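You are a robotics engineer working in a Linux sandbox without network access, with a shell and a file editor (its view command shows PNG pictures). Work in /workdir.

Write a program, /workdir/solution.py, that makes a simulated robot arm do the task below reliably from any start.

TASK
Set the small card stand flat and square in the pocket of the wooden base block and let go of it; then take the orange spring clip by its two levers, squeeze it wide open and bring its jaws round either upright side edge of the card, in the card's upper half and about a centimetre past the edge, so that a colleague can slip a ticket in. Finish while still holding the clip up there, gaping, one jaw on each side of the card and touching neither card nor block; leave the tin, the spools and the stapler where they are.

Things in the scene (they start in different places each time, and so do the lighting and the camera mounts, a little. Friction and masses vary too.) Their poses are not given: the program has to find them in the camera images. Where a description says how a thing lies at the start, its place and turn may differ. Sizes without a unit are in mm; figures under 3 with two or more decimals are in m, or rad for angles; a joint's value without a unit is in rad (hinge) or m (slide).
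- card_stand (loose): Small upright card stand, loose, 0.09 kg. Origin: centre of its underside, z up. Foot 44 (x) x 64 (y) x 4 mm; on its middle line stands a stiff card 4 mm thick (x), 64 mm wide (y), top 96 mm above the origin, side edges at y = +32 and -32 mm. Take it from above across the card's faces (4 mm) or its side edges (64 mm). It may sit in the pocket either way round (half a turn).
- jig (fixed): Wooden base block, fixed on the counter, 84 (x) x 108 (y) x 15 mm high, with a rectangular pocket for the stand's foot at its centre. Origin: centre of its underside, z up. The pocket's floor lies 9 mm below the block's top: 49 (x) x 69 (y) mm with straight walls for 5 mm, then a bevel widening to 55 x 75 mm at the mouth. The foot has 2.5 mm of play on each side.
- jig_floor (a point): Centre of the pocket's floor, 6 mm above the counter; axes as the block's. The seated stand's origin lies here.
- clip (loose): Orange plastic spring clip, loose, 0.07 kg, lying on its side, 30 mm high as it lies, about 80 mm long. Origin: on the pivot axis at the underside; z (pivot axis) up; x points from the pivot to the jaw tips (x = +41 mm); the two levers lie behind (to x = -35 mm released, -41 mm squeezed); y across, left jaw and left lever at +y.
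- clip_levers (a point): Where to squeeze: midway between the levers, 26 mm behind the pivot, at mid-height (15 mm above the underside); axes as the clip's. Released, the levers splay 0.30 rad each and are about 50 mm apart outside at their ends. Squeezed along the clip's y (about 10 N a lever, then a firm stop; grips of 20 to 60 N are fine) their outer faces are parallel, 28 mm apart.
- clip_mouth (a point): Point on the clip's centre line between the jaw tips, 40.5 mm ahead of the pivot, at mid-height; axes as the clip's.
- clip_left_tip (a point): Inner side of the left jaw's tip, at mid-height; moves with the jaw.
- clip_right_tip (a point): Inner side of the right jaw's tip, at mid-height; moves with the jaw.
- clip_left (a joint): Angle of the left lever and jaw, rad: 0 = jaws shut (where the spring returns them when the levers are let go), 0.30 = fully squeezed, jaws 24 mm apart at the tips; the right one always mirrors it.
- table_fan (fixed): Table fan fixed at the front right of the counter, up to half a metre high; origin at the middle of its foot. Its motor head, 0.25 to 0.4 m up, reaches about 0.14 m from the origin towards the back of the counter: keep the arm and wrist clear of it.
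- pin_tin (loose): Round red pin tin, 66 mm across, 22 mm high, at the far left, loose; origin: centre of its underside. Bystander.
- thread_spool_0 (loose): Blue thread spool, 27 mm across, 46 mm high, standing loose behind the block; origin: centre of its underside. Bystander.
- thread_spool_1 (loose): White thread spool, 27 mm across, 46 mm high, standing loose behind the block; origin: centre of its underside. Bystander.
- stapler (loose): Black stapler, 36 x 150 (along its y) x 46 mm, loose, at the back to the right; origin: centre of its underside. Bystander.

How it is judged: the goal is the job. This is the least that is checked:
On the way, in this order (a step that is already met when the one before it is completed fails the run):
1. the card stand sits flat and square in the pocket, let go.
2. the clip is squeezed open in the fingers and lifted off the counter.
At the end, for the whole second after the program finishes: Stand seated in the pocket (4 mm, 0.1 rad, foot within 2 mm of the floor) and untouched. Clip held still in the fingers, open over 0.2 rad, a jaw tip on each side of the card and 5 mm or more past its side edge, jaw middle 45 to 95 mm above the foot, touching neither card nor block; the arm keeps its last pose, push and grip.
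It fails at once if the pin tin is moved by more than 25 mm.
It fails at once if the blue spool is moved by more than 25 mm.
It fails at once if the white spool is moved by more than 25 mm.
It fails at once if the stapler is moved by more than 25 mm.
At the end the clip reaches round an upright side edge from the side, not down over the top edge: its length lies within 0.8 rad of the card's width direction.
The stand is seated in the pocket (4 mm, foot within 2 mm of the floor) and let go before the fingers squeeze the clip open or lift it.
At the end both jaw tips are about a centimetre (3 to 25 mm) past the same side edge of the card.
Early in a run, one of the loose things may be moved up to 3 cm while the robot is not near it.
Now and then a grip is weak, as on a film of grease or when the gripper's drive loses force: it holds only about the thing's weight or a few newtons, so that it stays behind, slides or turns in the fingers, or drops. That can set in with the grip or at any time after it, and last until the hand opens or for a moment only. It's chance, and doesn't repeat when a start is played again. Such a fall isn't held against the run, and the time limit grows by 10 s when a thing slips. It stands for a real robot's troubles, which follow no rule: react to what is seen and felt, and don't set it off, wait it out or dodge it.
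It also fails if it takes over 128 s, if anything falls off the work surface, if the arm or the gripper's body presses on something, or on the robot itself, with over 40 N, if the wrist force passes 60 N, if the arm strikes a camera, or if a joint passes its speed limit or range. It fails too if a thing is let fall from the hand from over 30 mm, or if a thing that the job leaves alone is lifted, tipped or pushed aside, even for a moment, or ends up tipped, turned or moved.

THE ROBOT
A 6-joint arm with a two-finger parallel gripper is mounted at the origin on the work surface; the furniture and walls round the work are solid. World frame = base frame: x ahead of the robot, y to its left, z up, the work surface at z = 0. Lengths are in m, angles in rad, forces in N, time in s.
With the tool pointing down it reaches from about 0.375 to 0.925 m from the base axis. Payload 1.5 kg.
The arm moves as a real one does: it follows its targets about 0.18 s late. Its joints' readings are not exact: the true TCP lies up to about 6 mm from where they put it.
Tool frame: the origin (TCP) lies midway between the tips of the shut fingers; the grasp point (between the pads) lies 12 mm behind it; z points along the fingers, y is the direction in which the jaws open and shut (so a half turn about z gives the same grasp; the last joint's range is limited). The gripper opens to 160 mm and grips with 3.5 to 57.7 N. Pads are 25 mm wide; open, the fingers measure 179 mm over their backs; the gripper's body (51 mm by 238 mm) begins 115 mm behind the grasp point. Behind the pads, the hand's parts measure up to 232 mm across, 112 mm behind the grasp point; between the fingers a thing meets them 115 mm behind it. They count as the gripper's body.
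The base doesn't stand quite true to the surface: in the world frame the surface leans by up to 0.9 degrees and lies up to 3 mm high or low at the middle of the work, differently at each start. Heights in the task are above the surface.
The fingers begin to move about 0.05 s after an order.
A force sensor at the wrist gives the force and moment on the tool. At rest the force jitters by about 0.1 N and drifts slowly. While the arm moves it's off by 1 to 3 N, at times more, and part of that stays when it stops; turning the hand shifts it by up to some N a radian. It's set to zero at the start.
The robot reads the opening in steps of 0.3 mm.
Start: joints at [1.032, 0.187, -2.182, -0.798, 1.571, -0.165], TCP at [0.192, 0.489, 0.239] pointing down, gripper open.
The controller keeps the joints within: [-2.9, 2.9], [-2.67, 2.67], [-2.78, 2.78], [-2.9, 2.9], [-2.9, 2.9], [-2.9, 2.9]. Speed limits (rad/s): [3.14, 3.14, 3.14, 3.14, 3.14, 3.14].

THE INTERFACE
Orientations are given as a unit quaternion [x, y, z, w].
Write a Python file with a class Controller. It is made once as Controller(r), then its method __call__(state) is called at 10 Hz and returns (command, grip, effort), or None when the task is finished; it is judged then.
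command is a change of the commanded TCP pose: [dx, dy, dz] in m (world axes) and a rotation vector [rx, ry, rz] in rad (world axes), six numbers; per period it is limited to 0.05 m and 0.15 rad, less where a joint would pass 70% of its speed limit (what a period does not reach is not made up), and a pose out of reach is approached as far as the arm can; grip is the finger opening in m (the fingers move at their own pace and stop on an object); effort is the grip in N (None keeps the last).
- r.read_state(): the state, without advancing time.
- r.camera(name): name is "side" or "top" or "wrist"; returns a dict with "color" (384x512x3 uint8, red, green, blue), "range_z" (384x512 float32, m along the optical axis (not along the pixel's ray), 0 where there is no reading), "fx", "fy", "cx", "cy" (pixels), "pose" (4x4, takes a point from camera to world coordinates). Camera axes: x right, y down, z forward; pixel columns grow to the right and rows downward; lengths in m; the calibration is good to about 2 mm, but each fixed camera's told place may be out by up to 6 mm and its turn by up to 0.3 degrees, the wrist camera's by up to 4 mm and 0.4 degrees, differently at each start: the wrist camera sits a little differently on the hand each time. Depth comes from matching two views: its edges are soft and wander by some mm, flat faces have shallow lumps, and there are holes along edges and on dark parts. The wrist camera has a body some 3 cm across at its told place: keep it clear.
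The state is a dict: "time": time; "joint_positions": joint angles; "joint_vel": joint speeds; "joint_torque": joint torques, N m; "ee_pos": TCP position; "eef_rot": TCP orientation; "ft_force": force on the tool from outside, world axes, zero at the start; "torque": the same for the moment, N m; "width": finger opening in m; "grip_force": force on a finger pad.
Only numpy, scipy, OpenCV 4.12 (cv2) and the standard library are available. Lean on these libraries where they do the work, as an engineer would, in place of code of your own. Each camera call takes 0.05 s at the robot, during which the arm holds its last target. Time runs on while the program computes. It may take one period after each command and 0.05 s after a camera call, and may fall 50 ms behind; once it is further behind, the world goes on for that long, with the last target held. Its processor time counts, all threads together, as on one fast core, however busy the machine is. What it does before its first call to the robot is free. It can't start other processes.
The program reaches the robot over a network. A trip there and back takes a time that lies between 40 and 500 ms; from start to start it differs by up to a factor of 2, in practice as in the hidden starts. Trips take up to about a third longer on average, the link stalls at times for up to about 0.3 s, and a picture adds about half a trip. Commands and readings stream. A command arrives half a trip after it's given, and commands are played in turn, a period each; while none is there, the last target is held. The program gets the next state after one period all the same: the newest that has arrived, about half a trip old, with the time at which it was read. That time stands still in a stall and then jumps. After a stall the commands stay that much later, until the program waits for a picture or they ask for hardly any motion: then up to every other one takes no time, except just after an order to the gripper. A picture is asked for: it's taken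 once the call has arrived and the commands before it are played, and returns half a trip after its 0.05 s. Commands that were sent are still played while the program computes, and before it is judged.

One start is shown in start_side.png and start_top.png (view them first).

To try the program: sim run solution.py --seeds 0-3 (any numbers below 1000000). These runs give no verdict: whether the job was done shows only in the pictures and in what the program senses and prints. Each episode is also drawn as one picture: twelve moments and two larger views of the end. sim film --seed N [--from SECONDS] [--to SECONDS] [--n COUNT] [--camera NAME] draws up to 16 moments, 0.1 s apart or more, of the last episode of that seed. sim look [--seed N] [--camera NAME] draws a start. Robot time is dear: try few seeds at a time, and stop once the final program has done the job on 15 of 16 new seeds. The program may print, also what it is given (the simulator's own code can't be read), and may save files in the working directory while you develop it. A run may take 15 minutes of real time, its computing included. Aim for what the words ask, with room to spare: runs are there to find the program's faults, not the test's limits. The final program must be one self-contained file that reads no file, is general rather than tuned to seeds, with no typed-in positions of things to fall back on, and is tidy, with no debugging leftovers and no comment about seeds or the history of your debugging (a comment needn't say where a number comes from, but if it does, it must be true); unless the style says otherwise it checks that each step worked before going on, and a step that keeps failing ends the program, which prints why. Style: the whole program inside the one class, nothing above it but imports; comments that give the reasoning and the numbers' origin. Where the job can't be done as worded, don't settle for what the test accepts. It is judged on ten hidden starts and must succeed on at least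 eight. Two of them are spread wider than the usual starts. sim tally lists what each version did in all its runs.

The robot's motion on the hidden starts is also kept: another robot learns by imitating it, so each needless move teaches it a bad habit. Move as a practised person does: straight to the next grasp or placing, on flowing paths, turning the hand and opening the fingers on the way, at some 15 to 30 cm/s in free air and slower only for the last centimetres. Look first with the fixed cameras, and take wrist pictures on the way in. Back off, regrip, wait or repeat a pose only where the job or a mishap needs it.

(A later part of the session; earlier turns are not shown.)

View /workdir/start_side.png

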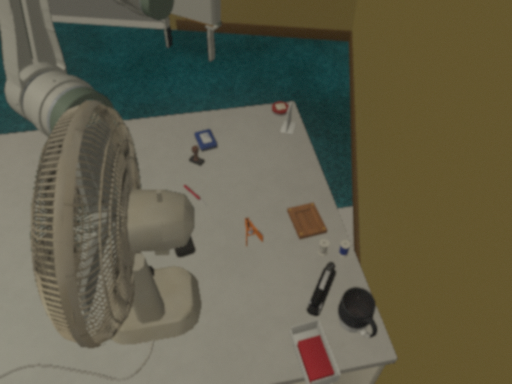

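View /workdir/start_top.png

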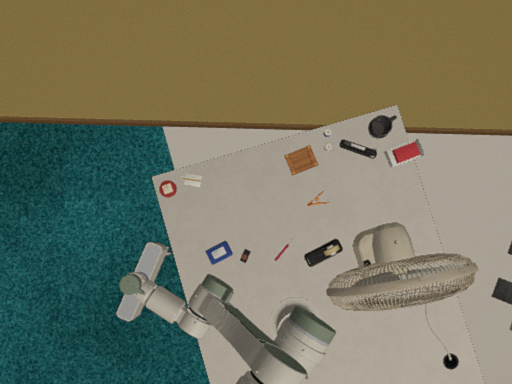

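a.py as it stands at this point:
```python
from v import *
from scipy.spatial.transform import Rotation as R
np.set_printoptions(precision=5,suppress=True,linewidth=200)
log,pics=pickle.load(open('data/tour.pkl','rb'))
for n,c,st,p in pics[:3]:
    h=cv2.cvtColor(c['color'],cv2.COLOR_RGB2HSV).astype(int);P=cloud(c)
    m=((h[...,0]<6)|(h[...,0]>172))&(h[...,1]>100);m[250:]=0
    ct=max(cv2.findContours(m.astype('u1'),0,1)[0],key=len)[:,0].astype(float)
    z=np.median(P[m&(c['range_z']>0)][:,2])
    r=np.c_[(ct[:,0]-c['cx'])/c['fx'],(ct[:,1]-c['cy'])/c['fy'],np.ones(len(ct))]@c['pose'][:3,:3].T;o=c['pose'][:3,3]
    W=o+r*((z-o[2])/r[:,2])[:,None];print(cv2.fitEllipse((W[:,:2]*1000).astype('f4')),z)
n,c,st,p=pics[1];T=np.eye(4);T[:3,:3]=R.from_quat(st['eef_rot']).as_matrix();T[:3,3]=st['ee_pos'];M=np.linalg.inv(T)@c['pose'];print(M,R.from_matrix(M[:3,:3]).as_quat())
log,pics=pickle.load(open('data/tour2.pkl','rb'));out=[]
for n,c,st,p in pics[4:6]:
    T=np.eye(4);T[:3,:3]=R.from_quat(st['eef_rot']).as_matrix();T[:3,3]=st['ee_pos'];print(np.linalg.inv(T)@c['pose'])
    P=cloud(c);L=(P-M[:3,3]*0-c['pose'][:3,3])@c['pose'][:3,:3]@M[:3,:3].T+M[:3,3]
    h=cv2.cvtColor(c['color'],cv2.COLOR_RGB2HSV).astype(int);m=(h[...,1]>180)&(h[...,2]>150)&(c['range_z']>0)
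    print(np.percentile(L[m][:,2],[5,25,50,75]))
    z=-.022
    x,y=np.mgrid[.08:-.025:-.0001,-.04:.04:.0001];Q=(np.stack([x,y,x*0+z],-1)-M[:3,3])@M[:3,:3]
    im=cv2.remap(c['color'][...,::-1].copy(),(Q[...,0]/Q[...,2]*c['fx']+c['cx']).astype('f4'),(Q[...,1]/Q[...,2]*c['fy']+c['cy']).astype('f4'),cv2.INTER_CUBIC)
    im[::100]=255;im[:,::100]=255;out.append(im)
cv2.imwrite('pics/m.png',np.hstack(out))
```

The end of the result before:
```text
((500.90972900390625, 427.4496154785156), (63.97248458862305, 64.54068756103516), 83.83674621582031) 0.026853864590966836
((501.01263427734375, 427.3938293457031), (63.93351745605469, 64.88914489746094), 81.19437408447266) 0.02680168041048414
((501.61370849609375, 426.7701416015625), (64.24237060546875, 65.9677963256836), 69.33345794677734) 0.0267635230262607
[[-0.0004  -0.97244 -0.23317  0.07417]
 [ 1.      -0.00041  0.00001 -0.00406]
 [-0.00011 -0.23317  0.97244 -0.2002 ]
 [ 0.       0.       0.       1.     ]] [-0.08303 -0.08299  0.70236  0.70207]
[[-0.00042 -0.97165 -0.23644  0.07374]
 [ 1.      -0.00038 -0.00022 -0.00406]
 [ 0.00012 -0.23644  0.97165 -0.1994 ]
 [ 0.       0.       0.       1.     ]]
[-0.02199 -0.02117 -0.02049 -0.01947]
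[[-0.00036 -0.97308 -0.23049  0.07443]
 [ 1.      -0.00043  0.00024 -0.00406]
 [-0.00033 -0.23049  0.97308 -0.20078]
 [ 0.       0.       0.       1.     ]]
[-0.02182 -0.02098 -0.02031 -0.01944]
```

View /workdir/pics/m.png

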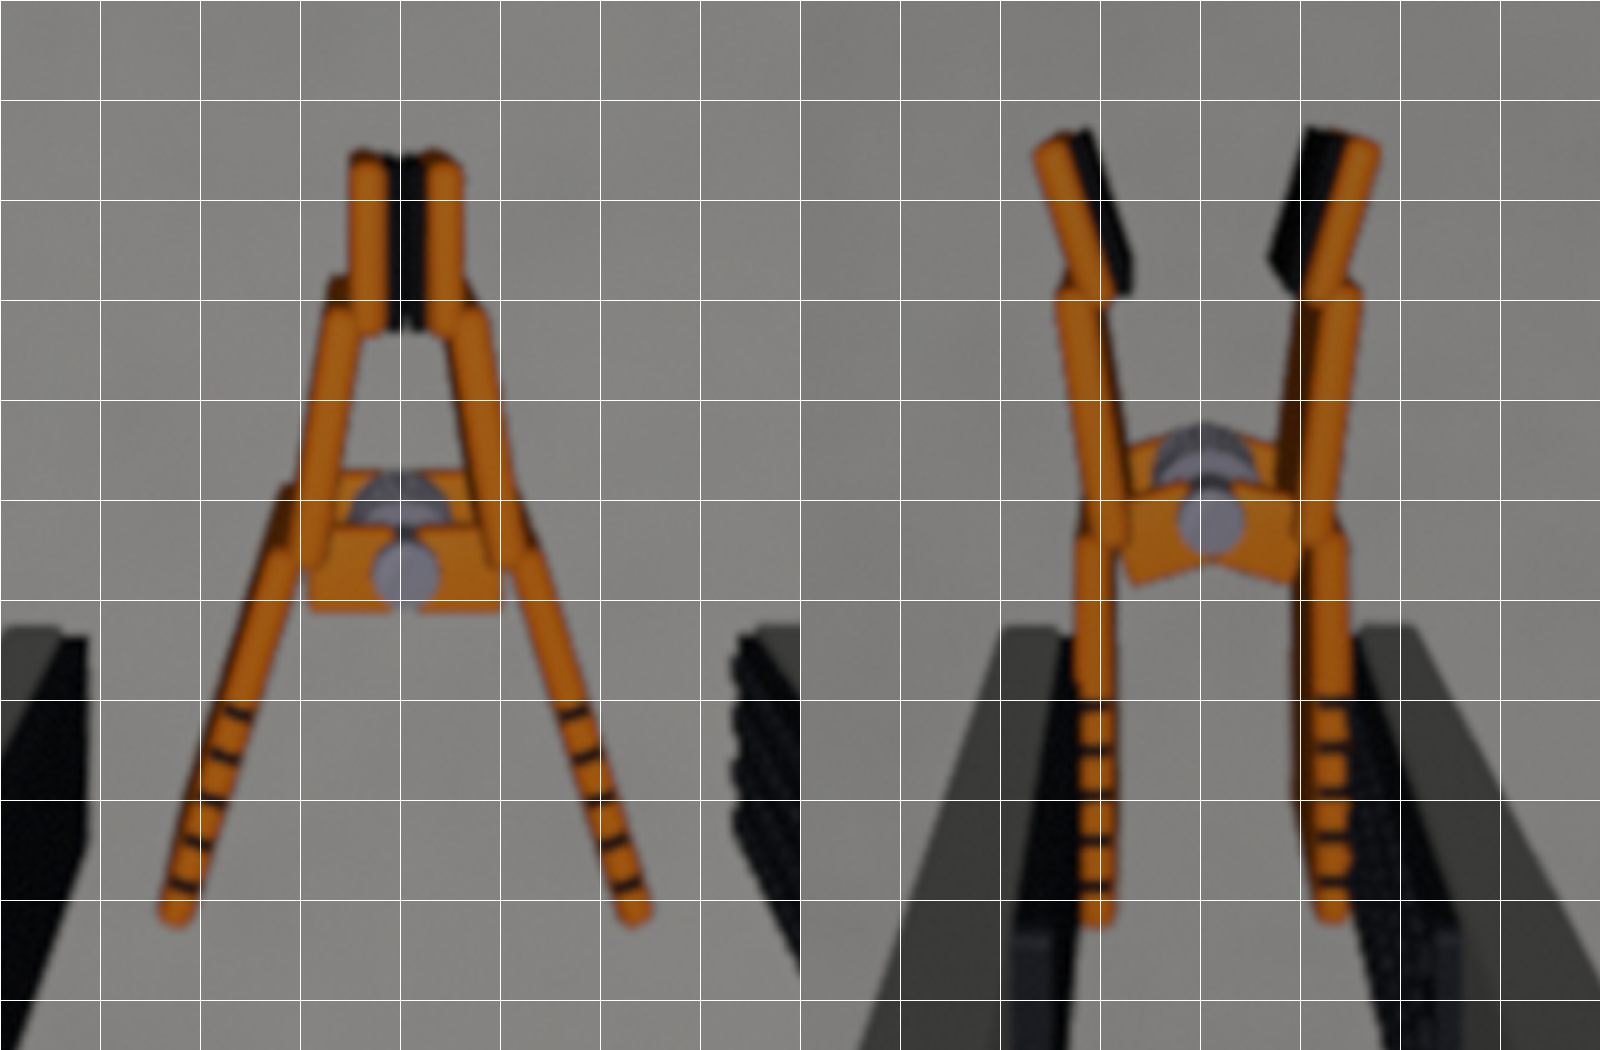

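```bash
cd /workdir; cat > solution.py <<'E'
import itertools

import cv2
import numpy as np
from numpy.linalg import inv, norm
from scipy import ndimage
from scipy.spatial import cKDTree
from scipy.spatial.transform import Rotation


class Controller:
    """Seats the card stand in the block, then holds the squeezed clip round the card's edge.

    The fixed cameras tell roughly where things lie and what is in the way. Every
    grasp and placing is then measured with the wrist camera, by fitting box models
    to depth and colour edges. The held thing and its goal are measured in the same
    picture, so the errors of the joints and of the camera's mount cancel.

    With an upright tool the arm's wrist is at the height of the fan's head. Grasps
    are therefore chosen among many leans of the tool, by checking a sphere model of
    the arm against the obstacles seen.

    The job is a generator that yields one command a period. Poses are 4x4 matrices.
    """

    # Arm: shoulder height, upper arm, forearm, the wrist's sideways offset, wrist
    # link, wrist centre to TCP; fitted to logged joint angles and TCP readings.
    SHOULDER, UPPER, FORE, OFFSET, LINK, TOOL = .33956, .42047, .33394, .08633, .20647, .27517
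    # The given start pose. Commands add to it, not to the first reading, which sags.
    START_TCP, START_YAW = (.192, .489, .239), 1.197
    # The given joint limits less a margin; joint 5 also keeps off its singularity at 0.
    JOINT_LOW = np.array([-2.8, -2.6, -2.73, -2.8, .4, -2.8])
    JOINT_HIGH = np.array([2.8, 2.6, -.35, 2.8, 2.7, 2.8])
    # The wrist camera's told place and pitch in the tool frame, read with the arm at rest.
    CAMERA_AT, CAMERA_PITCH = (.0742, -.0041, -.2002), .2353

    PERIOD = .1
    FAST, NEAR, FINE = .27, .13, .04    # m/s: free air, beside things, last centimetres
    # rad/s, below the 1.5 (tool) and 2.2 (joints) at which commands would be cut short.
    TURN_RATE, JOINT_RATE = 1.35, 1.7
    LIFT = .05                          # clears the block, and the card if it stays behind
    BUMP = 20.                          # N; far above the sensor's 3 N of error in motion
    TRIES = 5

    POCKET_FLOOR = .006
    # The card is gripped lightly, so that it slides in the pads long before the wrist
    # force limit if it lands on the rim; the clip takes 20 to 60 N.
    EFFORT = {'stand': 16., 'clip': 38.}
    SQUEEZED = .028
    # The jaws' middle goes to the middle of the card's upper half, the tips 11 mm past its edge.
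    JAW_HEIGHT, JAW_DEPTH = .072, .011
    CELL = .0025                        # of the plan view made from the top camera

    class Failure(Exception):
        """The job cannot go on."""

    class Mishap(Exception):
        """A step went wrong in a way that another try may mend."""

    def __init__(self, r):
        cv2.setNumThreads(1)
        self.r = r
        self.mount = (self.pose(self.CAMERA_AT, (0, -self.CAMERA_PITCH, 0))
                      @ self.pose(turn=(0, 0, np.pi / 2)))
        self.models = {
            'block': self.make_model([((0, 0, .0075), (.042, .054, .0075), 0)]),
            'stand': self.make_model([((0, 0, .002), (.022, .032, .002), 0),
                                      ((0, 0, .05), (.002, .032, .046), 0)]),
            'clip': self.make_model(self.clip_boxes(0)),
            'open clip': self.make_model(self.clip_boxes(.3))}
        self.target = (self.pose(self.START_TCP, (0, 0, self.START_YAW))
                       @ self.pose(turn=(np.pi, 0, 0)))
        self.opening, self.effort = .16, self.EFFORT['stand']
        self.things = {}                # last known pose of block, stand and clip
        self.state = None
        self.job = self.run()

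    def __call__(self, state):
        self.state = state
        try:
            return next(self.job, None)
        except self.Failure as why:
            print(f'Stopped: {why}')
            return None

    # ------------------------------------------------------------------ the job

    def run(self):
        self.survey()
        for _ in range(self.TRIES):
            try:
                if not self.seated():
                    yield from self.seat_stand()
                yield from self.offer_clip()
                print('Done: the stand is seated and the open clip is round the edge of the card.')
                return
            except self.Mishap as what:
                print(f'{self.state["time"]:.1f} s: {what}')
        raise self.Failure(f'{self.TRIES} tries went wrong')

    def seat_stand(self):
        grip = yield from self.pick('stand')
        yield from self.carry(grip)

        # One picture holds both the foot and the block under it.
        picture = self.look()
        yield from self.measure_grip(grip, picture)
        self.measure_block(picture)
        self.update_map(picture, grip)
        seat = self.nearest_goal(grip)
        over = self.shifted(seat, (0, 0, .016))     # the foot 7 mm above the rim
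        yield from self.follow(self.timed([(self.segment(self.target, over), .06),
                                           (self.segment(over, seat), self.FINE)]), grip)
        yield from self.hold(2)                     # the arm is about two periods late
        yield from self.release(grip)

        picture = self.look()
        self.measure_block(picture)
        found = self.locate('stand', picture, .04)
        if not found or not self.seated():
            raise self.Mishap('the stand does not sit flat in the pocket')

    def offer_clip(self):
        grip = yield from self.pick('clip')
        yield from self.carry(grip)

        # Look from just short of the edge, slide in, and look again to check.
        for _ in range(4):
            picture = self.look()
            yield from self.measure_grip(grip, picture)
            self.measure_stand(picture)
            if self.round_card(picture['tool'] @ grip['held']):
                return
            goal = self.nearest_goal(grip)
            clip = goal @ grip['held']
            short = (self.target @ grip['held'])[:3, 3] - clip[:3, 3]
            lined_up = self.shifted(goal, .6 * (short @ clip[:3, 0]) * clip[:3, 0])
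            yield from self.follow(self.timed([(self.segment(self.target, lined_up), .06),
                                               (self.segment(lined_up, goal), .05)]), grip)
            yield from self.hold(2)
        raise self.Failure('the jaws would not line up with the card')

    def seated(self):
        """Whether the stand was last seen in the pocket. On the bevel it would be 2.5 mm high."""
        seat = inv(self.things['block']) @ self.things['stand']
        return (np.abs(seat[:2, 3]).max() < .004 and abs(seat[2, 3] - self.POCKET_FLOOR) < .0018
                and abs(seat[1, 0]) < .1 and seat[2, 2] > np.cos(.05))

    def round_card(self, clip):
        """Whether the open clip at this pose is well inside what the task allows."""
        clip = inv(self.things['stand']) @ clip
        tips = self.apply(clip, np.array([[.039, .012, .015], [.039, -.012, .015]]))
        depth = .032 + np.sign(clip[1, 0]) * tips[:, 1]
        return (np.all((depth > .007) & (depth < .016)) and tips[0, 0] * tips[1, 0] < 0
                and abs(tips[:, 0].mean()) < .003 and abs(tips[:, 2].mean() - self.JAW_HEIGHT) < .012
                and abs(clip[1, 0]) > np.cos(.25) and abs(clip[2, 2]) > np.cos(.2))

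    # ------------------------------------------------------------------ handling

    def pick(self, name):
        """Hover, look, go down and close. Returns the grip."""
        for _ in range(3):
            grip = self.choose_grip(name)
            yield from self.follow(grip['way'], opening=grip['opening'])
            picture = self.look()
            if self.locate(name, picture, .07):
                break
            yield from self.search(name)
        else:
            raise self.Failure(f'the {name} cannot be made out from above')
        self.update_map(picture)
        grip = self.choose_grip(name, hovering=True)
        yield from self.follow(grip['way'], opening=grip['opening'])
        yield from self.hold(1)

        self.opening, self.effort = 0., self.EFFORT[name]
        for _ in range(18):
            yield from self.hold(1)
            if self.holds(grip) and self.state['grip_force'] > .6 * self.effort:
                return grip
        if self.holds(grip):
            return grip
        width = self.state['width']
        yield from self.release(grip)
        raise self.Mishap(f'the fingers closed to {width * 1e3:.0f} mm on the {name}')

    def holds(self, grip):
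        """The opening reads about 1 mm under the thing's width, as the pads give."""
        return -.0035 < self.state['width'] - grip['width'] < .003 and self.state['width'] > .0015

    def carry(self, grip):
        """Lift the thing and bring it to where it is measured against its goal."""
        up = self.shifted(self.target, (0, 0, self.LIFT))
        way, _ = self.route(up, grip['station'], self.obstacles(grip['name']), grip['width'], grip,
                            lead=[(self.segment(self.target, up), self.NEAR)])
        yield from self.follow(way, grip)

    def release(self, grip):
        self.opening = grip['opening']
        yield from self.hold(3)

    def lost(self, grip, what):
        """Open the hand, find the thing again and start its step anew."""
        self.things[grip['name']] = self.reading() @ grip['held']
        yield from self.release(grip)
        yield from self.search(grip['name'])
        raise self.Mishap(what)

    def search(self, name):
        """Look for a thing round where it was last, from here and then from higher up."""
        if self.locate(name, self.look(), .15):
            return
        raise self.Failure(f'the {name} is not to be found')

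    def measure_grip(self, grip, picture):
        """Fit the held thing in the picture and note how it sits in the hand."""
        model = self.models[grip['model']]
        # The pads leave it free to turn only about the closing direction.
        sigma = np.r_[[.01] * 3, .03 + .3 * np.abs(grip['held'][1, :3])]
        mask = picture['valid'] & (picture['height'] > .02)
        pose, quality = self.fit(model, picture['tool'] @ grip['held'], picture, mask, sigma)
        if quality < .5 or not self.holds(grip):
            yield from self.lost(grip, f'the {grip["name"]} is not in the fingers as it should be')
        grip['held'] = inv(picture['tool']) @ pose

    def measure_block(self, picture):
        model, guess = self.models['block'], self.on_table(self.things['block'], picture['plane'])
        mask = picture['valid'] & picture['warm'] & (np.abs(picture['height'] - .015) < .004)
        pose, quality = self.fit(model, guess, picture, mask, (.02, .02, .0005, .003, .003, .1), wide=True)
        if quality < .4:
            raise self.Failure('the block cannot be made out under the hand')
        self.things['block'] = pose

    def measure_stand(self, picture):
        """Measure the seated stand anew, for the hand has turned since it let go."""
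        seat = inv(self.things['block']) @ self.things['stand']
        self.measure_block(picture)
        guess = self.things['block'] @ seat
        mask = picture['valid'] & ~picture['warm'] & (picture['height'] > .018)
        pose, quality = self.fit(self.models['stand'], guess, picture, mask,
                                 (.002, .002, .001, .01, .01, .03))
        self.things['stand'] = pose if quality > .4 else guess

    # ------------------------------------------------------------------ choosing grasps

    def grips(self, name):
        """Candidate grips: the tool leans about its closing direction, either way round."""
        grips = []

        def add(point, facing, pitch, roll, width, opening, cost):
            tool = (self.pose(point, (0, 0, facing)) @ self.pose(turn=(0, pitch, 0))
                    @ self.pose(turn=(np.pi, 0, 0)) @ self.pose((0, 0, .012)))
            side = self.pose(point) @ self.pose(turn=(roll, 0, 0)) @ inv(self.pose(point))
            grips.append({'name': name, 'model': 'stand' if name == 'stand' else 'open clip',
                          'tool': side @ tool, 'held': inv(tool), 'width': width, 'opening': opening,
                          'cost': cost + 1.2 * pitch ** 2 + 9 * abs(roll)})

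        pitches = np.radians(np.arange(-60, 61, 10))
        if name == 'stand':
            # Flat pads on the faces square the card up; the edges are the second choice.
            for pitch, flip in itertools.product(pitches, (0, np.pi)):
                add((0, 0, .085), flip + np.pi / 2, pitch, 0, .004, .046, 0)
                add((0, 0, .083), flip, pitch, 0, .064, .09, 1.2)
        else:
            # The fingers' lowest corner stays 7 mm above the counter. A sideways lean is
            # a last resort: the clip then has to roll a little to meet the pads.
            for pitch, flip, roll in itertools.product(pitches, (0, np.pi), (0, -.2, .2)):
                height = .007 + .0125 * abs(np.sin(pitch)) + .012 * np.cos(pitch) + .02 * abs(roll)
                add((-.027, 0, height), flip, pitch, roll, self.SQUEEZED, .07, 0)
        return grips

    def goals(self, name):
        """The two poses the thing may end in, and where it is measured before going there."""
        halves = np.array([self.pose(turn=(0, 0, a)) for a in (0, np.pi)])
        if name == 'stand':
            goals = self.things['block'] @ self.pose((0, 0, self.POCKET_FLOOR)) @ halves
            return goals, goals @ self.pose((0, 0, .034))
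        # The open jaws' tips lie 39 mm ahead of the pivot; the card's edge is 32 mm out.
        pivot = (0, -.032 + self.JAW_DEPTH - .039, self.JAW_HEIGHT - .015)
        goals = self.things['stand'] @ halves @ self.pose(pivot, (0, 0, np.pi / 2))
        return goals, goals @ self.pose((-self.JAW_DEPTH - .024, 0, 0))

    def nearest_goal(self, grip):
        tools = self.goals(grip['name'])[0] @ inv(grip['held'])
        return tools[np.argmin(self.angle(tools, self.target))]

    def choose_grip(self, name, hovering=False):
        """The cheapest grip and goal, in seconds of motion plus penalties, with the way there."""
        grips, thing = self.grips(name), self.things[name]
        grasps = thing @ np.array([g['tool'] for g in grips])
        axes, up = grasps[:, :3, 2], np.array([0, 0, 1.])
        hovers = self.shifted(grasps, .035 * up - .04 * axes)
        # Entering, the fingertips are just above the thing.
        entries = self.shifted(grasps, .015 * up - .018 * axes)
        lifts = self.shifted(grasps, self.LIFT * up)
        openings = np.array([g['opening'] for g in grips])
        others, everything = self.obstacles(name), self.obstacles()

        cost = np.array([g['cost'] for g in grips]) + self.duration(self.target, hovers)
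        cost += np.max([self.risk(poses, others, openings) for poses in (hovers, grasps, lifts)], 0)
        # From under a leaning tool the camera sees things at a grazing angle.
        cost += 2 * np.maximum(0, .8 + (grasps @ self.mount)[:, 2, 2])
        if name == 'clip':
            # Better if the jaw tips are in the picture, not behind the gripper's body.
            tips = (inv(self.mount) @ np.array([g['held'] for g in grips]) @ (.05, 0, .015, 1))
            cost += 1.5 * (tips[:, 1] > .35 * tips[:, 2])
        goals, stations = (p[:, None] @ inv([g['held'] for g in grips]) for p in self.goals(name))
        cost = cost + [self.duration(lifts, s) + np.maximum(self.risk(s, others, openings / 2),
                                                            self.risk(g, others, openings))
                       for g, s in zip(goals, stations)]

        # Only the most promising ones get their whole paths checked.
        start, lead = self.withdrawal(everything) if not hovering else (self.target, [])
        best, best_cost = None, self.BLOCKED
        for index in np.argsort(cost, axis=None)[:10]:
            k, i = np.unravel_index(index, cost.shape)
            if cost[k, i] >= best_cost - .3:
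                break
            grip = dict(grips[i], station=stations[k, i])
            if hovering:
                grip['way'], extra = self.route(start, entries[i], others, openings[i], speed=self.NEAR,
                                                tail=[(self.segment(entries[i], grasps[i]), .08)])
            else:
                grip['way'], extra = self.route(start, hovers[i], everything, openings[i], lead=lead)
            extra += self.route(lifts[i], grip['station'], others, grip['width'], grip)[1]
            if cost[k, i] + extra < best_cost:
                best, best_cost = grip, cost[k, i] + extra
        if best is None:
            raise self.Failure(f'no grasp of the {name} keeps clear of the things round it')
        return best

    def withdrawal(self, obstacles):
        """If a thing is still between the fingers, first draw them off it."""
        if obstacles.query(self.target[:3, 3])[0] > .025:
            return self.target, []
        clear = self.shifted(self.target, (0, 0, self.LIFT))
        return clear, [(self.segment(self.target, clear), self.NEAR)]

    # ------------------------------------------------------------------ paths

    BLOCKED = 100.                      # the cost of a pose that cannot be taken

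    def route(self, start, end, obstacles, opening, grip=None, lead=(), tail=(), speed=FAST):
        """A clear path between two poses, and its extra cost: straight if it can be, else bowed."""
        across = np.cross(end[:3, 3] - start[:3, 3], (0, 0, 1))
        across /= norm(across) + 1e-6
        up = np.array([0, 0, 1.])
        out = np.r_[end[:2, 3] / norm(end[:2, 3]), 0]
        bows = (0 * up, .03 * up, .05 * across, -.05 * across, .07 * up, .05 * (up + out),
                .1 * across, -.1 * across, .12 * up, .1 * (up + out))
        floor = max(self.risk(np.array([start, end]), obstacles, opening, grip))
        best, best_cost = None, np.inf
        for bow, (about_tool, pace) in itertools.product(
                bows, ((False, 1), (False, .6), (False, 1.7)) if grip else
                ((True, 1), (False, 1), (True, .6), (True, 1.7))):
            detour = 6 * norm(bow) + .1 * (pace != 1)
            if detour >= best_cost:
                break
            path = self.segment(start, end, bow, about_tool, pace)
            cost = detour + self.risk(path, obstacles, opening, grip).max() - floor
            if cost < best_cost:
                best, best_cost = path, cost
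            if best_cost < detour + .15:
                break
        return self.timed([*lead, (best, speed), *tail], soft=speed == self.FAST), best_cost

    def segment(self, start, end, bow=(0, 0, 0), about_tool=True, pace=1):
        """Poses from start to end. The turn is a twist plus the least swing: about the vertical
        it keeps a held thing level, about the tool it changes the lean by the shortest way."""
        count = 6 + int(norm(end[:3, 3] - start[:3, 3]) / .025 + self.angle(start, end) / .25)
        s = np.linspace(0, 1, count)
        first, last = Rotation.from_matrix([start[:3, :3], end[:3, :3]])
        axis = end[:3, 2] if about_tool else np.array([0, 0, -1.])
        whole = (last * first.inv()).as_quat()
        if about_tool:
            axis = start[:3, 2]
        twist = 2 * np.arctan2(whole[:3] @ axis, whole[3])
        # Of the two ways round, take the one that the last joint can follow.
        joints = self.kinematics(np.array([start, end]))[0]
        needed = np.diff(joints[:, 5] - joints[:, 0])[0]
        twist += 2 * np.pi * np.round((needed - twist) / (2 * np.pi))
        twists = Rotation.from_rotvec(np.outer(s ** pace, twist * axis))
        if about_tool:
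            swing = (last * (twists[-1] * first).inv()).as_rotvec()
            turns = Rotation.from_rotvec(np.outer(s ** pace, swing)) * twists * first
        else:
            swing = (twists[-1].inv() * last * first.inv()).as_rotvec()
            turns = twists * Rotation.from_rotvec(np.outer(s ** pace, swing)) * first
        poses = np.tile(np.eye(4), (count, 1, 1))
        poses[:, :3, :3] = turns.as_matrix()
        poses[:, :3, 3] = (start[:3, 3] + np.outer(s, end[:3, 3] - start[:3, 3])
                           + np.outer(1 - np.abs(2 * s - 1) ** 3, bow))
        return poses

    def timed(self, legs, soft=False):
        """One pose a period along (poses, speed) legs, with corners and ends rounded."""
        poses = np.concatenate([legs[0][0][:1]] + [p[1:] for p, _ in legs])
        speeds = np.concatenate([[v] * (len(p) - 1) for p, v in legs])
        steps = np.max([norm(np.diff(poses[:, :3, 3], axis=0), axis=1) / speeds,
                        self.angle(poses[1:], poses[:-1]) / self.TURN_RATE,
                        np.abs(np.diff(self.kinematics(poses)[0], axis=0)).max(1) / self.JOINT_RATE], 0)
        times = np.r_[0, np.cumsum(steps + 1e-6)]
        quats = Rotation.from_matrix(poses[:, :3, :3]).as_quat()
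        quats[1:] *= np.cumprod(np.sign(np.sum(quats[1:] * quats[:-1], 1)))[:, None]
        window = np.array([1, 2, 3, 2, 1]) / 9 if soft else np.array([1, 2, 1]) / 4
        count, pad = int(np.ceil(times[-1] / self.PERIOD)), len(window) - 1
        ticks = np.arange(1 - pad, count + pad + 1) * times[-1] / count
        rows = np.array([np.convolve(np.interp(ticks, times, column), window, 'valid')
                         for column in np.c_[poses[:, :3, 3], quats].T]).T
        way = np.tile(np.eye(4), (len(rows), 1, 1))
        way[:, :3, 3], way[:, :3, :3] = rows[:, :3], Rotation.from_quat(rows[:, 3:]).as_matrix()
        return way

    def follow(self, way, grip=None, opening=None):
        """Play a timed path, watching the wrist force and the thing in the fingers."""
        for i, pose in enumerate(way):
            if opening is not None and (i >= 5 or len(way) < 12):
                self.opening = opening
            if norm(self.state['ft_force']) > self.BUMP:
                raise self.Failure('the hand ran into something')
            if grip and not self.holds(grip):
                yield from self.lost(grip, f'the {grip["name"]} slipped from the fingers')
            yield self.command(pose)

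    def hold(self, periods):
        for _ in range(periods):
            yield self.command(self.target)

    def command(self, pose):
        turn = Rotation.from_matrix(pose[:3, :3] @ self.target[:3, :3].T).as_rotvec()
        step = np.r_[pose[:3, 3] - self.target[:3, 3], turn]
        self.target = pose
        return step, self.opening, self.effort

    def reading(self):
        return self.pose(self.state['ee_pos'], Rotation.from_quat(self.state['eef_rot']).as_rotvec())

    # ------------------------------------------------------------------ the arm's model

    def kinematics(self, poses):
        """Joint angles for tool poses, elbow up as at the start, and the arm's skeleton."""
        x, z = poses[:, :3, 0], poses[:, :3, 2]
        centre = poses[:, :3, 3] - self.TOOL * z
        q1 = (np.arctan2(centre[:, 1], centre[:, 0])
              - np.arcsin(np.minimum(1, self.OFFSET / norm(centre[:, :2], axis=1))))
        out, left = np.c_[np.cos(q1), np.sin(q1), 0 * q1], np.c_[-np.sin(q1), np.cos(q1), 0 * q1]
        link = np.cross(z, left)
        link /= norm(link, axis=1, keepdims=True)
        wrist = centre - self.LINK * link - self.OFFSET * left
        ahead, above = np.sum(wrist * out, 1), wrist[:, 2] - self.SHOULDER
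        q3 = -np.arccos(np.clip((ahead ** 2 + above ** 2 - self.UPPER ** 2 - self.FORE ** 2)
                                / (2 * self.UPPER * self.FORE), -1, 1))
        q2 = (np.arctan2(ahead, above)
              + np.arctan2(self.FORE * np.sin(q3), self.UPPER + self.FORE * np.cos(q3)))
        q4 = np.arctan2(np.sum(link * out, 1), link[:, 2]) - q2 + q3
        q5 = np.arccos(-np.sum(z * left, 1))
        q6 = np.arctan2(np.sum(x * np.cross(z, link), 1), np.sum(x * link, 1))
        elbow = self.UPPER * np.sin(q2)[:, None] * out
        elbow[:, 2] = self.SHOULDER + self.UPPER * np.cos(q2)
        return np.c_[q1, q2, q3, q4, q5, q6], (elbow, wrist, centre, left)

    def arm_spheres(self, poses, skeleton):
        """Spheres round forearm, wrist, gripper body and camera. The links' sizes were
        measured in the fixed cameras' depth pictures."""
        elbow, wrist, centre, left = skeleton
        bend = wrist + self.OFFSET * left
        spheres = [(elbow + s * (wrist - elbow) + .025 * left, .056 - .01 * s) for s in np.linspace(0, .9, 8)]
        spheres += [(wrist + d * left, .052) for d in (-.018, .03)]
        spheres += [(bend + s * (centre - bend), .042) for s in np.linspace(0, 1, 6)]
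        hand = [((0, y, z), .036) for y in np.linspace(-.1, .1, 6) for z in (-.148, -.19)]
        hand += [((0, 0, -.235), .04), (self.CAMERA_AT, .024)]
        spheres += [(poses[:, :3] @ (*at, 1), radius) for at, radius in hand]
        return np.stack([at for at, _ in spheres], 1), np.array([radius for _, radius in spheres])

    def risk(self, poses, obstacles, opening, grip=None):
        """A penalty for each pose that grows as clearances shrink below what is wanted:
        35 mm for the arm (the fixed cameras may be 16 mm out), 15 mm for fingers and load."""
        joints, skeleton = self.kinematics(poses)
        centres, radii = self.arm_spheres(poses, skeleton)
        gaps = np.minimum(obstacles.query(centres, distance_upper_bound=.095)[0],
                          self.height(centres, self.plane) + .01) - radii
        shortfall = (1 - gaps / .035).max(1)

        rods = np.array([(x, side, z) for x in (-.007, .007) for side in (-1, 1)
                         for z in (-.006, -.02, -.035, -.055, -.08)])
        local = np.tile(rods, (len(poses), 1, 1))
        local[..., 1] *= np.reshape(opening / 2 + .005, (-1, 1))
        if grip:
            load = self.apply(grip['held'], self.models[grip['model']]['sparse'])
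            local = np.concatenate([local, np.tile(load, (len(poses), 1, 1))], 1)
        centres = local @ poses[:, :3, :3].transpose(0, 2, 1) + poses[:, None, :3, 3]
        gaps = obstacles.query(centres, distance_upper_bound=.021)[0] - .006
        shortfall = np.maximum(shortfall, (1 - gaps / .015).max(1)).clip(0)

        # The wrist must also stay off the arm's own base column.
        barred = (np.any((joints < self.JOINT_LOW) | (joints > self.JOINT_HIGH), 1)
                  | (norm(skeleton[1][:, :2], axis=1) < .16) | (shortfall > 1))
        return 3 * shortfall ** 2 + 15 * shortfall ** 4 + self.BLOCKED * barred

    def duration(self, starts, ends):
        """About how long a move takes, with a little extra for every joint that turns."""
        starts = starts.reshape(-1, 4, 4)
        turns = np.abs(self.kinematics(ends)[0] - self.kinematics(starts)[0])
        return .1 * turns.sum(1) + np.maximum(
            turns.max(1) / self.TURN_RATE, norm(ends[:, :3, 3] - starts[:, :3, 3], axis=1) / self.FAST)

    def obstacles(self, but=None):
        """A search tree over all that must not be touched."""
        points = [self.apply(pose, self.models[name]['surface'][::4])
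                  for name, pose in self.things.items() if name != but]
        return cKDTree(np.concatenate([self.tall, self.low, *points]), balanced_tree=False)

    # ------------------------------------------------------------------ fixed cameras

    def survey(self):
        """Find block, stand and clip from above, and map what is in the way."""
        top, side = self.take('top'), self.take('side')
        self.plane = (top['plane'] + side['plane']) / 2

        # A plan view of the counter within the arm's reach.
        x, y = np.mgrid[.2:.9:self.CELL, -.6:.7:self.CELL]
        grid = np.dstack([x, y, 0 * x])
        grid[..., 2] = .01 - self.height(grid, self.plane)
        pixels = self.project(top, grid)[0].astype(np.float32)
        colour = np.log(cv2.remap(top['color'], pixels, None, cv2.INTER_LINEAR) + np.float32(1))
        height = cv2.remap(np.where(top['range_z'] > 0, top['height'], -1).astype(np.float32),
                           pixels, None, cv2.INTER_NEAREST)
        flat = cv2.morphologyEx(np.uint8(np.abs(height) < .03), cv2.MORPH_OPEN, np.ones((7, 7)))
        outline = cv2.convexHull(max(cv2.findContours(flat, cv2.RETR_EXTERNAL, cv2.CHAIN_APPROX_SIMPLE)[0],
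                                     key=cv2.contourArea))
        counter = cv2.fillConvexPoly(np.zeros_like(flat), outline, 1)
        counter &= 1 - cv2.dilate(np.uint8(height > .14), np.ones((13, 13)))

        # Colours are taken relative to the counter's own, which takes out the lighting.
        tint = colour - np.median(colour[flat > 0], 0)
        for limit in (.15, .04):
            bare = np.float32(flat & (np.abs(tint).max(2) < limit))
            weight = cv2.blur(bare, (61, 61))[..., None] + 1e-6
            tint = tint - cv2.blur(tint * bare[..., None], (61, 61)) / weight
        tint *= cv2.dilate(counter, np.ones((5, 5)))[..., None]
        marked = np.float32(np.abs(tint).max(2) > .05)
        warm = np.clip((tint[..., 0] - tint[..., 2]) / .6, 0, 1) * (tint[..., 1] > tint[..., 2] + .08)
        pale = np.clip(tint[..., 2] / .05, 0, 1) * (tint[..., 0] < tint[..., 2] + .04)

        # Each thing is matched by its footprint, with bare counter round it.
        for name, feature, margin, turns in (('block', warm, warm, np.pi), ('clip', warm, warm, 2 * np.pi),
                                             ('stand', pale, marked, np.pi)):
            score, cell, yaw, footprint = self.match(name, np.float32(feature), np.float32(margin), turns)
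            if score < .25:
                raise self.Failure(f'the {name} is not to be seen from above')
            self.things[name] = self.on_table(self.pose(grid[cell], (0, 0, yaw)), self.plane)
            warm[footprint], marked[footprint] = 0, 0

        # Depth from these cameras is too lumpy for low things: every other mark on the
        # counter is taken to be as high as the spools and the stapler.
        marks = cv2.morphologyEx(np.uint8(marked) & cv2.erode(counter, np.ones((3, 3))),
                                 cv2.MORPH_OPEN, np.ones((3, 3)))
        self.low = self.columns(grid[marks > 0] + (0, 0, .036), .006, .046)
        self.tall = self.tall_things(top, side)

    def match(self, name, feature, margin, turns):
        """The best place and turn of a thing's footprint in the plan view."""
        reach = 30
        cells = np.dstack(np.mgrid[-reach:reach + 1, -reach:reach + 1]) * self.CELL
        plan = cKDTree(self.models[name]['surface'][:, :2])

        def templates(yaw):
            local = cells @ self.pose(turn=(0, 0, yaw))[:2, :2]
            gap = plan.query(local, distance_upper_bound=.02)[0]
            inside, ring = gap < .0015, (gap > .004) & (gap < .011)
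            if name == 'stand':         # the card's shaded face may hide the foot's middle
                inside &= np.abs(local[..., 0]) > .007
            return np.float32(inside / inside.sum()), np.float32(ring / ring.sum()), gap < .014

        # Only the few densest patches of the feature are tried.
        feature, margin = np.pad(feature, 2 * reach), np.pad(margin, 2 * reach)
        density = cv2.GaussianBlur(feature, (0, 0), 8)
        peaks = np.argwhere((density == cv2.dilate(density, np.ones((25, 25)))) & (density > .05))
        peaks = sorted(peaks, key=lambda p: -density[tuple(p)])[:1 if name == 'block' else 6]
        best = (-1, (0, 0), 0, None)
        for yaw in np.arange(0, turns, np.pi / 24):
            inside, ring, covered = templates(yaw)
            for i, j in peaks:
                window = np.s_[i - reach - 8:i + reach + 9, j - reach - 8:j + reach + 9]
                scores = (cv2.matchTemplate(feature[window], inside, cv2.TM_CCORR)
                          - cv2.matchTemplate(margin[window], ring, cv2.TM_CCORR))
                _, score, _, (dj, di) = cv2.minMaxLoc(scores)
                if score > best[0]:
                    best = (score, (i + di - 8 - 2 * reach, j + dj - 8 - 2 * reach), yaw, covered)
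        score, cell, yaw, covered = best
        if covered is None:
            return best
        footprint = np.clip(np.argwhere(covered) - reach + cell, 0, np.array(feature.shape) - 4 * reach - 1)
        return score, cell, yaw, tuple(footprint.T)

    def tall_things(self, *pictures):
        """Points on the fan, the wall and whatever else stands higher than the spools."""
        points = np.concatenate([p['points'][p['smooth'] & (p['height'] > .06)] for p in pictures])
        points = self.thinned(points[np.all(np.abs(points - (.55, 0, .3)) < (.45, .7, .45), 1)], .01)
        # Leave out the stand, the arm and its base column, and stray readings.
        start = self.target[None]
        skeleton = self.kinematics(start)[1]
        arm = np.r_[self.arm_spheres(start, skeleton)[0][0], [self.target[:3, 3] + (0, 0, .05)],
                    np.linspace((0, 0, self.SHOULDER), skeleton[0][0], 8) + .12 * skeleton[3]]
        points = points[(cKDTree(arm).query(points)[0] > .12) & (norm(points[:, :2], axis=1) > .135)
                        & (norm(points[:, :2] - self.things['stand'][:2, 3], axis=1) > .055)]
        points = points[cKDTree(points).query(points, 5)[0][:, -1] < .018]
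        # Undersides are not seen, so what is seen is taken to reach 0.12 m further down.
        return self.columns(points, .012, .12)

    # ------------------------------------------------------------------ wrist camera

    def take(self, camera):
        """A picture with its points in the world and their heights above the counter."""
        picture = dict(self.r.camera(camera))
        depth = picture['range_z']
        rows, columns = np.indices(depth.shape, dtype=np.float32)
        rays = np.dstack([(columns - picture['cx']) / picture['fx'], (rows - picture['cy']) / picture['fy'],
                          np.ones_like(depth)])
        picture['local'] = np.float32(rays * depth[..., None])
        points = picture['points'] = cv2.transform(picture['local'], picture['pose'][:3])
        # Depth is smeared across edges; such pixels show as steep.
        picture['smooth'] = (depth > 0) & (cv2.morphologyEx(depth, cv2.MORPH_GRADIENT, np.ones((3, 3)))
                                           < .035 * depth)
        # The counter is the plane that most points near z = 0 lie on.
        sample = points[::4, ::4][picture['smooth'][::4, ::4]]
        sample = sample[(np.abs(sample[:, 2]) < .035) & (norm(sample[:, :2], axis=1) < .9)]
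        plane = np.array([0, 0, np.median(sample[:, 2])])
        for _ in range(5):
            off = np.abs(self.height(sample, plane))
            near = sample[off < 2 * np.median(off)]
            plane = np.linalg.lstsq(np.c_[near[:, :2], np.ones(len(near))], near[:, 2], rcond=None)[0]
        picture['plane'], picture['height'] = plane, self.height(points, plane)
        return picture

    def look(self):
        """A wrist picture, with the hand masked out and the warm colours (wood, clip) marked."""
        picture = self.take('wrist')
        self.state = self.r.read_state()
        picture['tool'] = picture['pose'] @ inv(self.mount)
        self.plane = picture['plane']
        seen = picture['range_z'] > 0
        x, y, z = cv2.split(cv2.transform(picture['local'], self.mount[:3]))
        # The fingers' size, with room for the mount's 4 mm of error.
        aside = np.abs(y) - self.state['width'] / 2
        hand = seen & ((z < -.105) | ((np.abs(x) < .018) & (z < .005) & (aside > -.004) & (aside < .016)))
        hand = cv2.morphologyEx(np.uint8(hand), cv2.MORPH_OPEN, np.ones((2, 2)))
        hand |= cv2.dilate(hand, np.ones((9, 9))) & ~seen
        picture['hand'] = cv2.dilate(hand, np.ones((7, 7))) > 0
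        picture['valid'] = seen & ~picture['hand']
        picture['nearest'] = cv2.erode(np.where(seen, picture['range_z'], np.float32(9)), np.ones((5, 5)))

        colour = picture['log'] = np.log(cv2.GaussianBlur(np.float32(picture['color']), (0, 0), .8) + 8)
        bare = (picture['valid'] & (np.abs(picture['height']) < .003))[::4, ::4]
        red, green, blue = cv2.split(colour - np.median(colour[::4, ::4][bare], 0))
        picture['warm'] = (red > blue + .35) & (green > blue + .1) & (red > green + .1)
        picture['grey'] = np.abs(red - blue) < .25
        return picture

    def locate(self, name, picture, radius):
        """Find a loose thing within a radius of where it was. Returns whether it was found."""
        model, height = self.models[name], picture['height']
        mask = picture['valid'] & (height > .008) & (height < .125) & picture['grey' if name == 'stand' else 'warm']
        if name == 'clip':
            points = picture['points'][mask]
            mask[mask] = (self.gap('block', points) > .005) & (self.gap('stand', points) > .005)
        count, labels = cv2.connectedComponents(cv2.dilate(np.uint8(mask), np.ones((9, 9))))
        points, labels = picture['points'][mask], labels[mask]
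        clusters = [points[labels == i] for i in np.flatnonzero(np.bincount(labels) > 120)]

        def distance(cluster):
            return norm(np.median(cluster[:, :2], 0) - self.things[name][:2, 3])

        for cluster in sorted(clusters, key=distance)[:3]:
            if distance(cluster) > radius:
                break
            cluster = cluster[::len(cluster) // 120 + 1]
            for guess in self.guesses(name, cluster, picture['plane']):
                pose, quality = self.fit(model, guess, picture, mask, (.02, .02, .005, .06, .06, .3))
                explained = np.mean(self.lookup(model, self.apply(inv(pose), cluster))[0] < .005)
                if quality > .5 and explained > .6:
                    self.things[name] = pose
                    return True
        return False

    def guesses(self, name, cluster, plane):
        """The poses that best lay the model onto a cluster of points, by trying every turn."""
        model = self.models[name]
        turns = np.array([self.pose(turn=(0, 0, a)) for a in np.arange(0, 2 * np.pi, np.pi / 18)])
        poses = self.on_table(self.pose(cluster.mean(0)), plane) @ turns
        if name == 'stand':
            poses = poses[:18]
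        for _ in range(8):
            local = (cluster - poses[:, None, :3, 3]) @ poses[:, :3, :3]
            gaps, nearest = self.lookup(model, local)
            pull = (poses[:, :3, :3] @ (local - nearest).mean(1)[..., None])[..., 0]
            poses[:, :2, 3] += 1.5 * pull[:, :2]
        return poses[np.argsort(np.minimum(gaps, .008).mean(1))[:3]]

    def fit(self, model, guess, picture, mask, sigma, wide=False):
        """Refine a pose, first on depth, then on the far sharper colour edges too.

        sigma is how far the guess may be out, along and about the model's axes. Returns
        the pose and the share of the model's visible edges that the picture bears out.
        """
        points = picture['points'][mask]
        points = points[self.lookup(model, self.apply(inv(guess), points))[0] < .02]
        points = points[::len(points) // 400 + 1]
        sigma, pose, quality = np.array(sigma), guess, 0.
        stages = [(.015, 0), (.008, 0), (.005, 0), (.003, 0), (.003, 5), (.002, 4), (.002, 3), (.002, 2)]
        if wide:
            stages[2:4] = [(.005, 16), (.005, 10), (.003, 7)]
        for gate, reach in stages:
            eye = self.apply(inv(pose), picture['pose'][:3, 3])
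            drift = inv(guess) @ pose
            rows = [np.diag(1 / sigma)]
            wanted = [-np.r_[drift[:3, 3], Rotation.from_matrix(drift[:3, :3]).as_rotvec()] / sigma]
            terms = [(*self.face_pulls(model, self.apply(inv(pose), points), eye), gate, .0015)]
            if reach:
                *pulls, quality = self.edge_pulls(model, pose, picture, eye, reach)
                terms.append((*pulls, reach * .0004, .0004))
            for at, normals, offsets, scale, noise in terms:
                # Neighbouring errors go together, so a term counts as at most 30 samples.
                weights = np.sqrt(30 / max(30, len(at)) / (1 + (offsets / scale) ** 2) ** 2) / noise
                rows.append(np.c_[normals, np.cross(at, normals)] * weights[:, None])
                wanted.append(offsets * weights)
            step = np.linalg.lstsq(np.concatenate(rows), np.concatenate(wanted), rcond=None)[0]
            pose = pose @ self.pose(step[:3], step[3:])
        return pose, quality

    @staticmethod
    def face_pulls(model, points, eye):
        """For each point: the nearest spot on a face turned to the camera, direction and distance."""
        centres, axes, halves = model['faces']
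        shown = np.sum((eye - centres) * axes[:, 2], 1) > 0
        centres, axes, halves = centres[shown], axes[shown], halves[shown]
        local = (points - centres[:, None]) @ axes.transpose(0, 2, 1)
        spots = np.clip(local, -halves[:, None], halves[:, None]) @ axes + centres[:, None]
        gaps = norm(points - spots, axis=2)
        nearest = gaps.argmin(0), np.arange(len(points))
        return spots[nearest], (points - spots[nearest]) / (gaps[nearest][:, None] + 1e-9), gaps[nearest]

    def edge_pulls(self, model, pose, picture, eye, reach):
        """For spots on the model's visible edges: how far aside the picture's edge lies."""
        at, along, first, second = model['edges']
        sight = eye - at
        shown = (np.sum(sight * first, 1) > 0) | (np.sum(sight * second, 1) > 0)
        for box, half in model['boxes']:
            start, ray = self.apply(inv(box), at), sight @ box[:3, :3] + 1e-12
            one, other = (.0003 - half - start) / ray, (half - .0003 - start) / ray
            shown &= np.maximum(np.minimum(one, other).max(1), 0) > np.maximum(one, other).min(1)
        pixels, depth = self.project(picture, self.apply(pose, at))
        shown &= np.all((pixels > 6) & (pixels < (505, 377)), 1)
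        u, v = np.int32(np.round(pixels[shown])).T
        shown[shown] = ~picture['hand'][v, u] & (picture['nearest'][v, u] > depth[shown] - .014)
        if shown.sum() < 12:
            return at[:0], at[:0], np.zeros(0), 0.
        at, pixels = at[shown], pixels[shown]

        # Search at right angles to edge and line of sight for the nearest strong contrast.
        normals = np.cross(along[shown], sight[shown])
        normals /= norm(normals, axis=1, keepdims=True)
        aside = (self.project(picture, self.apply(pose, at + .001 * normals))[0] - pixels) / .001
        scale = norm(aside, axis=1)
        offsets = np.arange(-reach - 1, reach + 1.1, .5)
        line = pixels[:, None] + offsets[:, None] * (aside / scale[:, None])[:, None]
        profile = cv2.remap(picture['log'], np.float32(line), None, cv2.INTER_LINEAR)
        contrast = norm(profile[:, 2:] - profile[:, :-2], axis=2)
        before, here, after = contrast[:, :-2], contrast[:, 1:-1], contrast[:, 2:]
        offsets = offsets[2:-2]
        peaks = np.sqrt(here) * ((here >= before) & (here > after) & (here > .02))
        best = np.arange(len(at)), (peaks * np.exp(-(offsets / reach) ** 2)).argmax(1)
        found = peaks[best] > 0
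        bend = np.minimum(before[best] - 2 * here[best] + after[best], -1e-9)
        shift = offsets[best[1]] + .25 * (before[best] - after[best]) / bend
        return at[found], normals[found], (shift / scale)[found], np.mean(found & (np.abs(shift) < 1.5))

    def update_map(self, picture, grip=None):
        """Replace the rough map of low things by what the wrist camera sees of them."""
        pixels, depth = self.project(picture, self.low)
        inside = (depth > .05) & np.all((pixels > 0) & (pixels < (511, 383)), 1)
        u, v = np.int32(pixels[inside]).T
        behind = picture['nearest'][v, u]
        inside[inside] = (behind > depth[inside] + .003) & (behind < 9)

        known = np.uint8(picture['hand'])
        shapes = [(name, pose) for name, pose in self.things.items() if not grip or name != grip['name']]
        if grip:
            shapes.append((grip['model'], picture['tool'] @ grip['held']))
        for name, pose in shapes:
            pixels, depth = self.project(picture, self.apply(pose, self.models[name]['sparse']))
            if depth.min() > .05:
                cv2.fillConvexPoly(known, cv2.convexHull(np.int32(pixels)), 1)
        new = (picture['smooth'] & (picture['height'] > .018) & (picture['height'] < .11)
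               & (picture['range_z'] < .6) & (cv2.dilate(known, np.ones((17, 17))) == 0))
        new = cv2.erode(np.uint8(new), np.ones((3, 3))) > 0
        low = np.r_[self.low[~inside], self.columns(picture['points'][new], .006, .046)]
        for name, pose in shapes:
            low = low[self.lookup(self.models[name], self.apply(inv(pose), low))[0] > .01]
        self.low = low

    # ------------------------------------------------------------------ models of the things

    @staticmethod
    def clip_boxes(angle):
        """Lever, jaw arm, jaw and web of both halves, measured in a wrist picture of the
        released clip: each runs between two points (mm) and has a thickness."""
        plates = (((-35.5, 23.2), (2.5, 12.0), 3.8), ((0, 9.5), (26.5, 6.3), 3.8),
                  ((23.5, 2.85), (41.3, 2.85), 5.7), ((-4, 5), (4, 5), 10))
        boxes = []
        for side, (start, end, thickness) in itertools.product((1, -1), plates):
            start, end = (complex(*p) * np.exp(1j * angle) / 1e3 for p in (start, end))
            middle = (start + end) / 2
            boxes.append(((middle.real, side * middle.imag, .015), (abs(end - start) / 2, thickness / 2e3, .015),
                          side * np.angle(end - start)))
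        return boxes

    def make_model(self, boxes):
        """Faces, edge spots, surface points and a distance grid of (centre, half size, yaw) boxes."""
        boxes = [(self.pose(centre, (0, 0, yaw)), np.array(half)) for centre, half, yaw in boxes]

        def buried(points):
            return np.any([np.all(np.abs(self.apply(inv(box), points)) < half, 1) for box, half in boxes], 0)

        def spread(half, step):
            count = int(np.ceil(2 * half / step))
            return (np.arange(count) + .5) * 2 * half / count - half

        faces, edges, surface = [], [], []
        for (box, half), k in itertools.product(boxes, range(3)):
            order = [(k + 1) % 3, (k + 2) % 3, k]
            (a, b, c), (ha, hb, hc) = box[:3, order].T, half[order]
            for sign in (1, -1):
                centre = box[:3, 3] + sign * hc * c
                faces.append((centre, (a, b, sign * c), (ha, hb, 0)))
                spots = centre + np.array(list(itertools.product(spread(ha, .002), spread(hb, .002)))) @ (a, b)
                surface.append(spots[~buried(spots + .0003 * sign * c)])
            for sa, sb in itertools.product((1, -1), repeat=2):
                spots = box[:3, 3] + sa * ha * a + sb * hb * b + np.outer(spread(hc, .003), c)
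                seam = .0004 * (sa * a - sb * b)    # where two boxes join there is no edge
                edges += [(p, c, sa * a, sb * b) for p in spots[~buried(spots + seam) & ~buried(spots - seam)]]
        surface = np.random.default_rng(0).permutation(np.concatenate(surface))
        corner = surface.min(0) - .024
        cells = np.moveaxis(np.indices(np.int32((surface.max(0) + .024 - corner) / .002) + 1), 0, -1)
        nearest = surface[cKDTree(surface).query(corner + .002 * cells)[1]]
        edges = [np.array(column) for column in zip(*edges)]
        return {'boxes': boxes, 'faces': [np.array(column) for column in zip(*faces)], 'edges': edges,
                'surface': surface, 'sparse': self.thinned(edges[0], .012), 'corner': corner, 'nearest': nearest}

    @staticmethod
    def lookup(model, points):
        """Distance to, and place of, the model's nearest surface point, to about a millimetre."""
        cells = np.clip(np.int32((points - model['corner']) / .002 + .5), 0, np.array(model['nearest'].shape[:3]) - 1)
        nearest = model['nearest'][cells[..., 0], cells[..., 1], cells[..., 2]]
        return norm(points - nearest, axis=-1), nearest

    def gap(self, name, points):
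        return self.lookup(self.models[name], self.apply(inv(self.things[name]), points))[0]

    # ------------------------------------------------------------------ geometry

    @staticmethod
    def pose(at=(0, 0, 0), turn=(0, 0, 0)):
        pose = np.eye(4)
        pose[:3, :3], pose[:3, 3] = cv2.Rodrigues(np.array(turn, float))[0], at
        return pose

    @staticmethod
    def apply(pose, points):
        return points @ pose[:3, :3].T + pose[:3, 3]

    @staticmethod
    def shifted(poses, by):
        poses = poses.copy()
        poses[..., :3, 3] += by
        return poses

    @staticmethod
    def angle(a, b):
        return np.arccos(np.clip((np.sum(a[..., :3, :3] * b[..., :3, :3], (-1, -2)) - 1) / 2, -1, 1))

    @staticmethod
    def height(points, plane):
        return points[..., 2] - plane[0] * points[..., 0] - plane[1] * points[..., 1] - plane[2]

    def on_table(self, pose, plane):
        """The pose with the same place and heading, flat on the counter."""
        at = pose[:3, 3] - (0, 0, self.height(pose[:3, 3], plane))
        return (self.pose(at, (plane[1], -plane[0], 0))
                @ self.pose(turn=(0, 0, np.arctan2(pose[1, 0], pose[0, 0]))))

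    def project(self, picture, points):
        local = self.apply(inv(picture['pose']), points)
        focal, centre = (picture['fx'], picture['fy']), (picture['cx'], picture['cy'])
        return local[..., :2] / local[..., 2:] * focal + centre, local[..., 2]

    @staticmethod
    def thinned(points, step):
        """One point of each grid cell."""
        keys = np.int64(np.floor(points / step)) @ (1, 1 << 16, 1 << 32)
        return points[np.unique(keys, return_index=True)[1]]

    def columns(self, points, step, depth):
        """The points, continued downwards by depth or to the counter."""
        points = self.thinned(points, step)
        points = np.concatenate([points - (0, 0, d) for d in np.arange(0, depth, 1.5 * step)])
        return self.thinned(points[self.height(points, self.plane) > .006], step)
E
cat > off.py <<'E'
import pickle,glob,time,sys,cv2,numpy as np
from solution import Controller
np.set_printoptions(precision=3,suppress=True,linewidth=200)
class Fake:
    def __init__(s,d=None): s.d=d
    def camera(s,n): return s.d[n]
    def read_state(s): return s.d['state']
def yaw(T): return np.arctan2(T[1,0],T[0,0])
def draw(c,im,pic,name,T,col=(0,255,0),k=1):
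    px=c.project(pic,c.apply(T,c.models[name]['edges'][0]))[0]
    for u,v in px: cv2.circle(im,(int((u+.5)*k),int((v+.5)*k)),0,col,-1)
def desc(c,g,name):
    T=c.things[name]@g['tool'];z=-T[:3,2]
    return 'w%.0f lean %2.0f az %4.0f roll %.2f'%(g['width']*1e3,np.degrees(np.arccos(z[2])),np.degrees(np.arctan2(z[1],z[0])),T[2,1])
if __name__=='__main__':
  f=Fake();c=Controller(f);T0=c.target;ims=[]
  for fn in sorted(glob.glob('fix/*')):
    f.d=pickle.load(open(fn,'rb'));c.things={};c.target=T0
    t=time.process_time();c.survey();t1=time.process_time()
    im=cv2.resize(f.d['top']['color'][...,::-1].copy(),None,fx=2,fy=2)
    for n,T in c.things.items(): draw(c,im,f.d['top'],n,T,k=2)
    for u,v in c.project(f.d['top'],c.low[c.low[:,2]<.02])[0]: cv2.circle(im,(int(u*2),int(v*2)),0,(255,0,255))
    ims.append(im[230:520,290:800])
    o='%s %.2fs '%(fn[4:7],t1-t)+' '.join('%s%s'%(n[0],np.r_[T[:2,3],yaw(T)].round(2)) for n,T in c.things.items())+' %d %d'%(len(c.low),len(c.tall))
    try:
      for name in('stand','clip'):
        t=time.process_time();g=c.choose_grip(name)
        o+=' | %.2fs %s n=%d'%(time.process_time()-t,desc(c,g,name),len(g['way']))
        ob=c.obstacles(name);o+=' r %.1f %.1f %.1f'%(c.risk(g['way'][5:],ob,g['opening']).max(),c.risk((c.things[name]@g['tool'])[None],ob,g['opening'])[0],c.risk(g['station'][None],ob,g['width'])[0])
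        c.target=g['station'];c.target=c.nearest_goal(g);c.things[name]=c.target@g['held']
    except c.Failure as e: o+=str(e)
    print(o)
  ims+=[ims[0]*0]*(-len(ims)%4)
  cv2.imwrite('pics/m.png',np.vstack([np.hstack(ims[i:i+4]) for i in range(0,len(ims),4)]))
E
OMP_NUM_THREADS=1 python3 off.py
```

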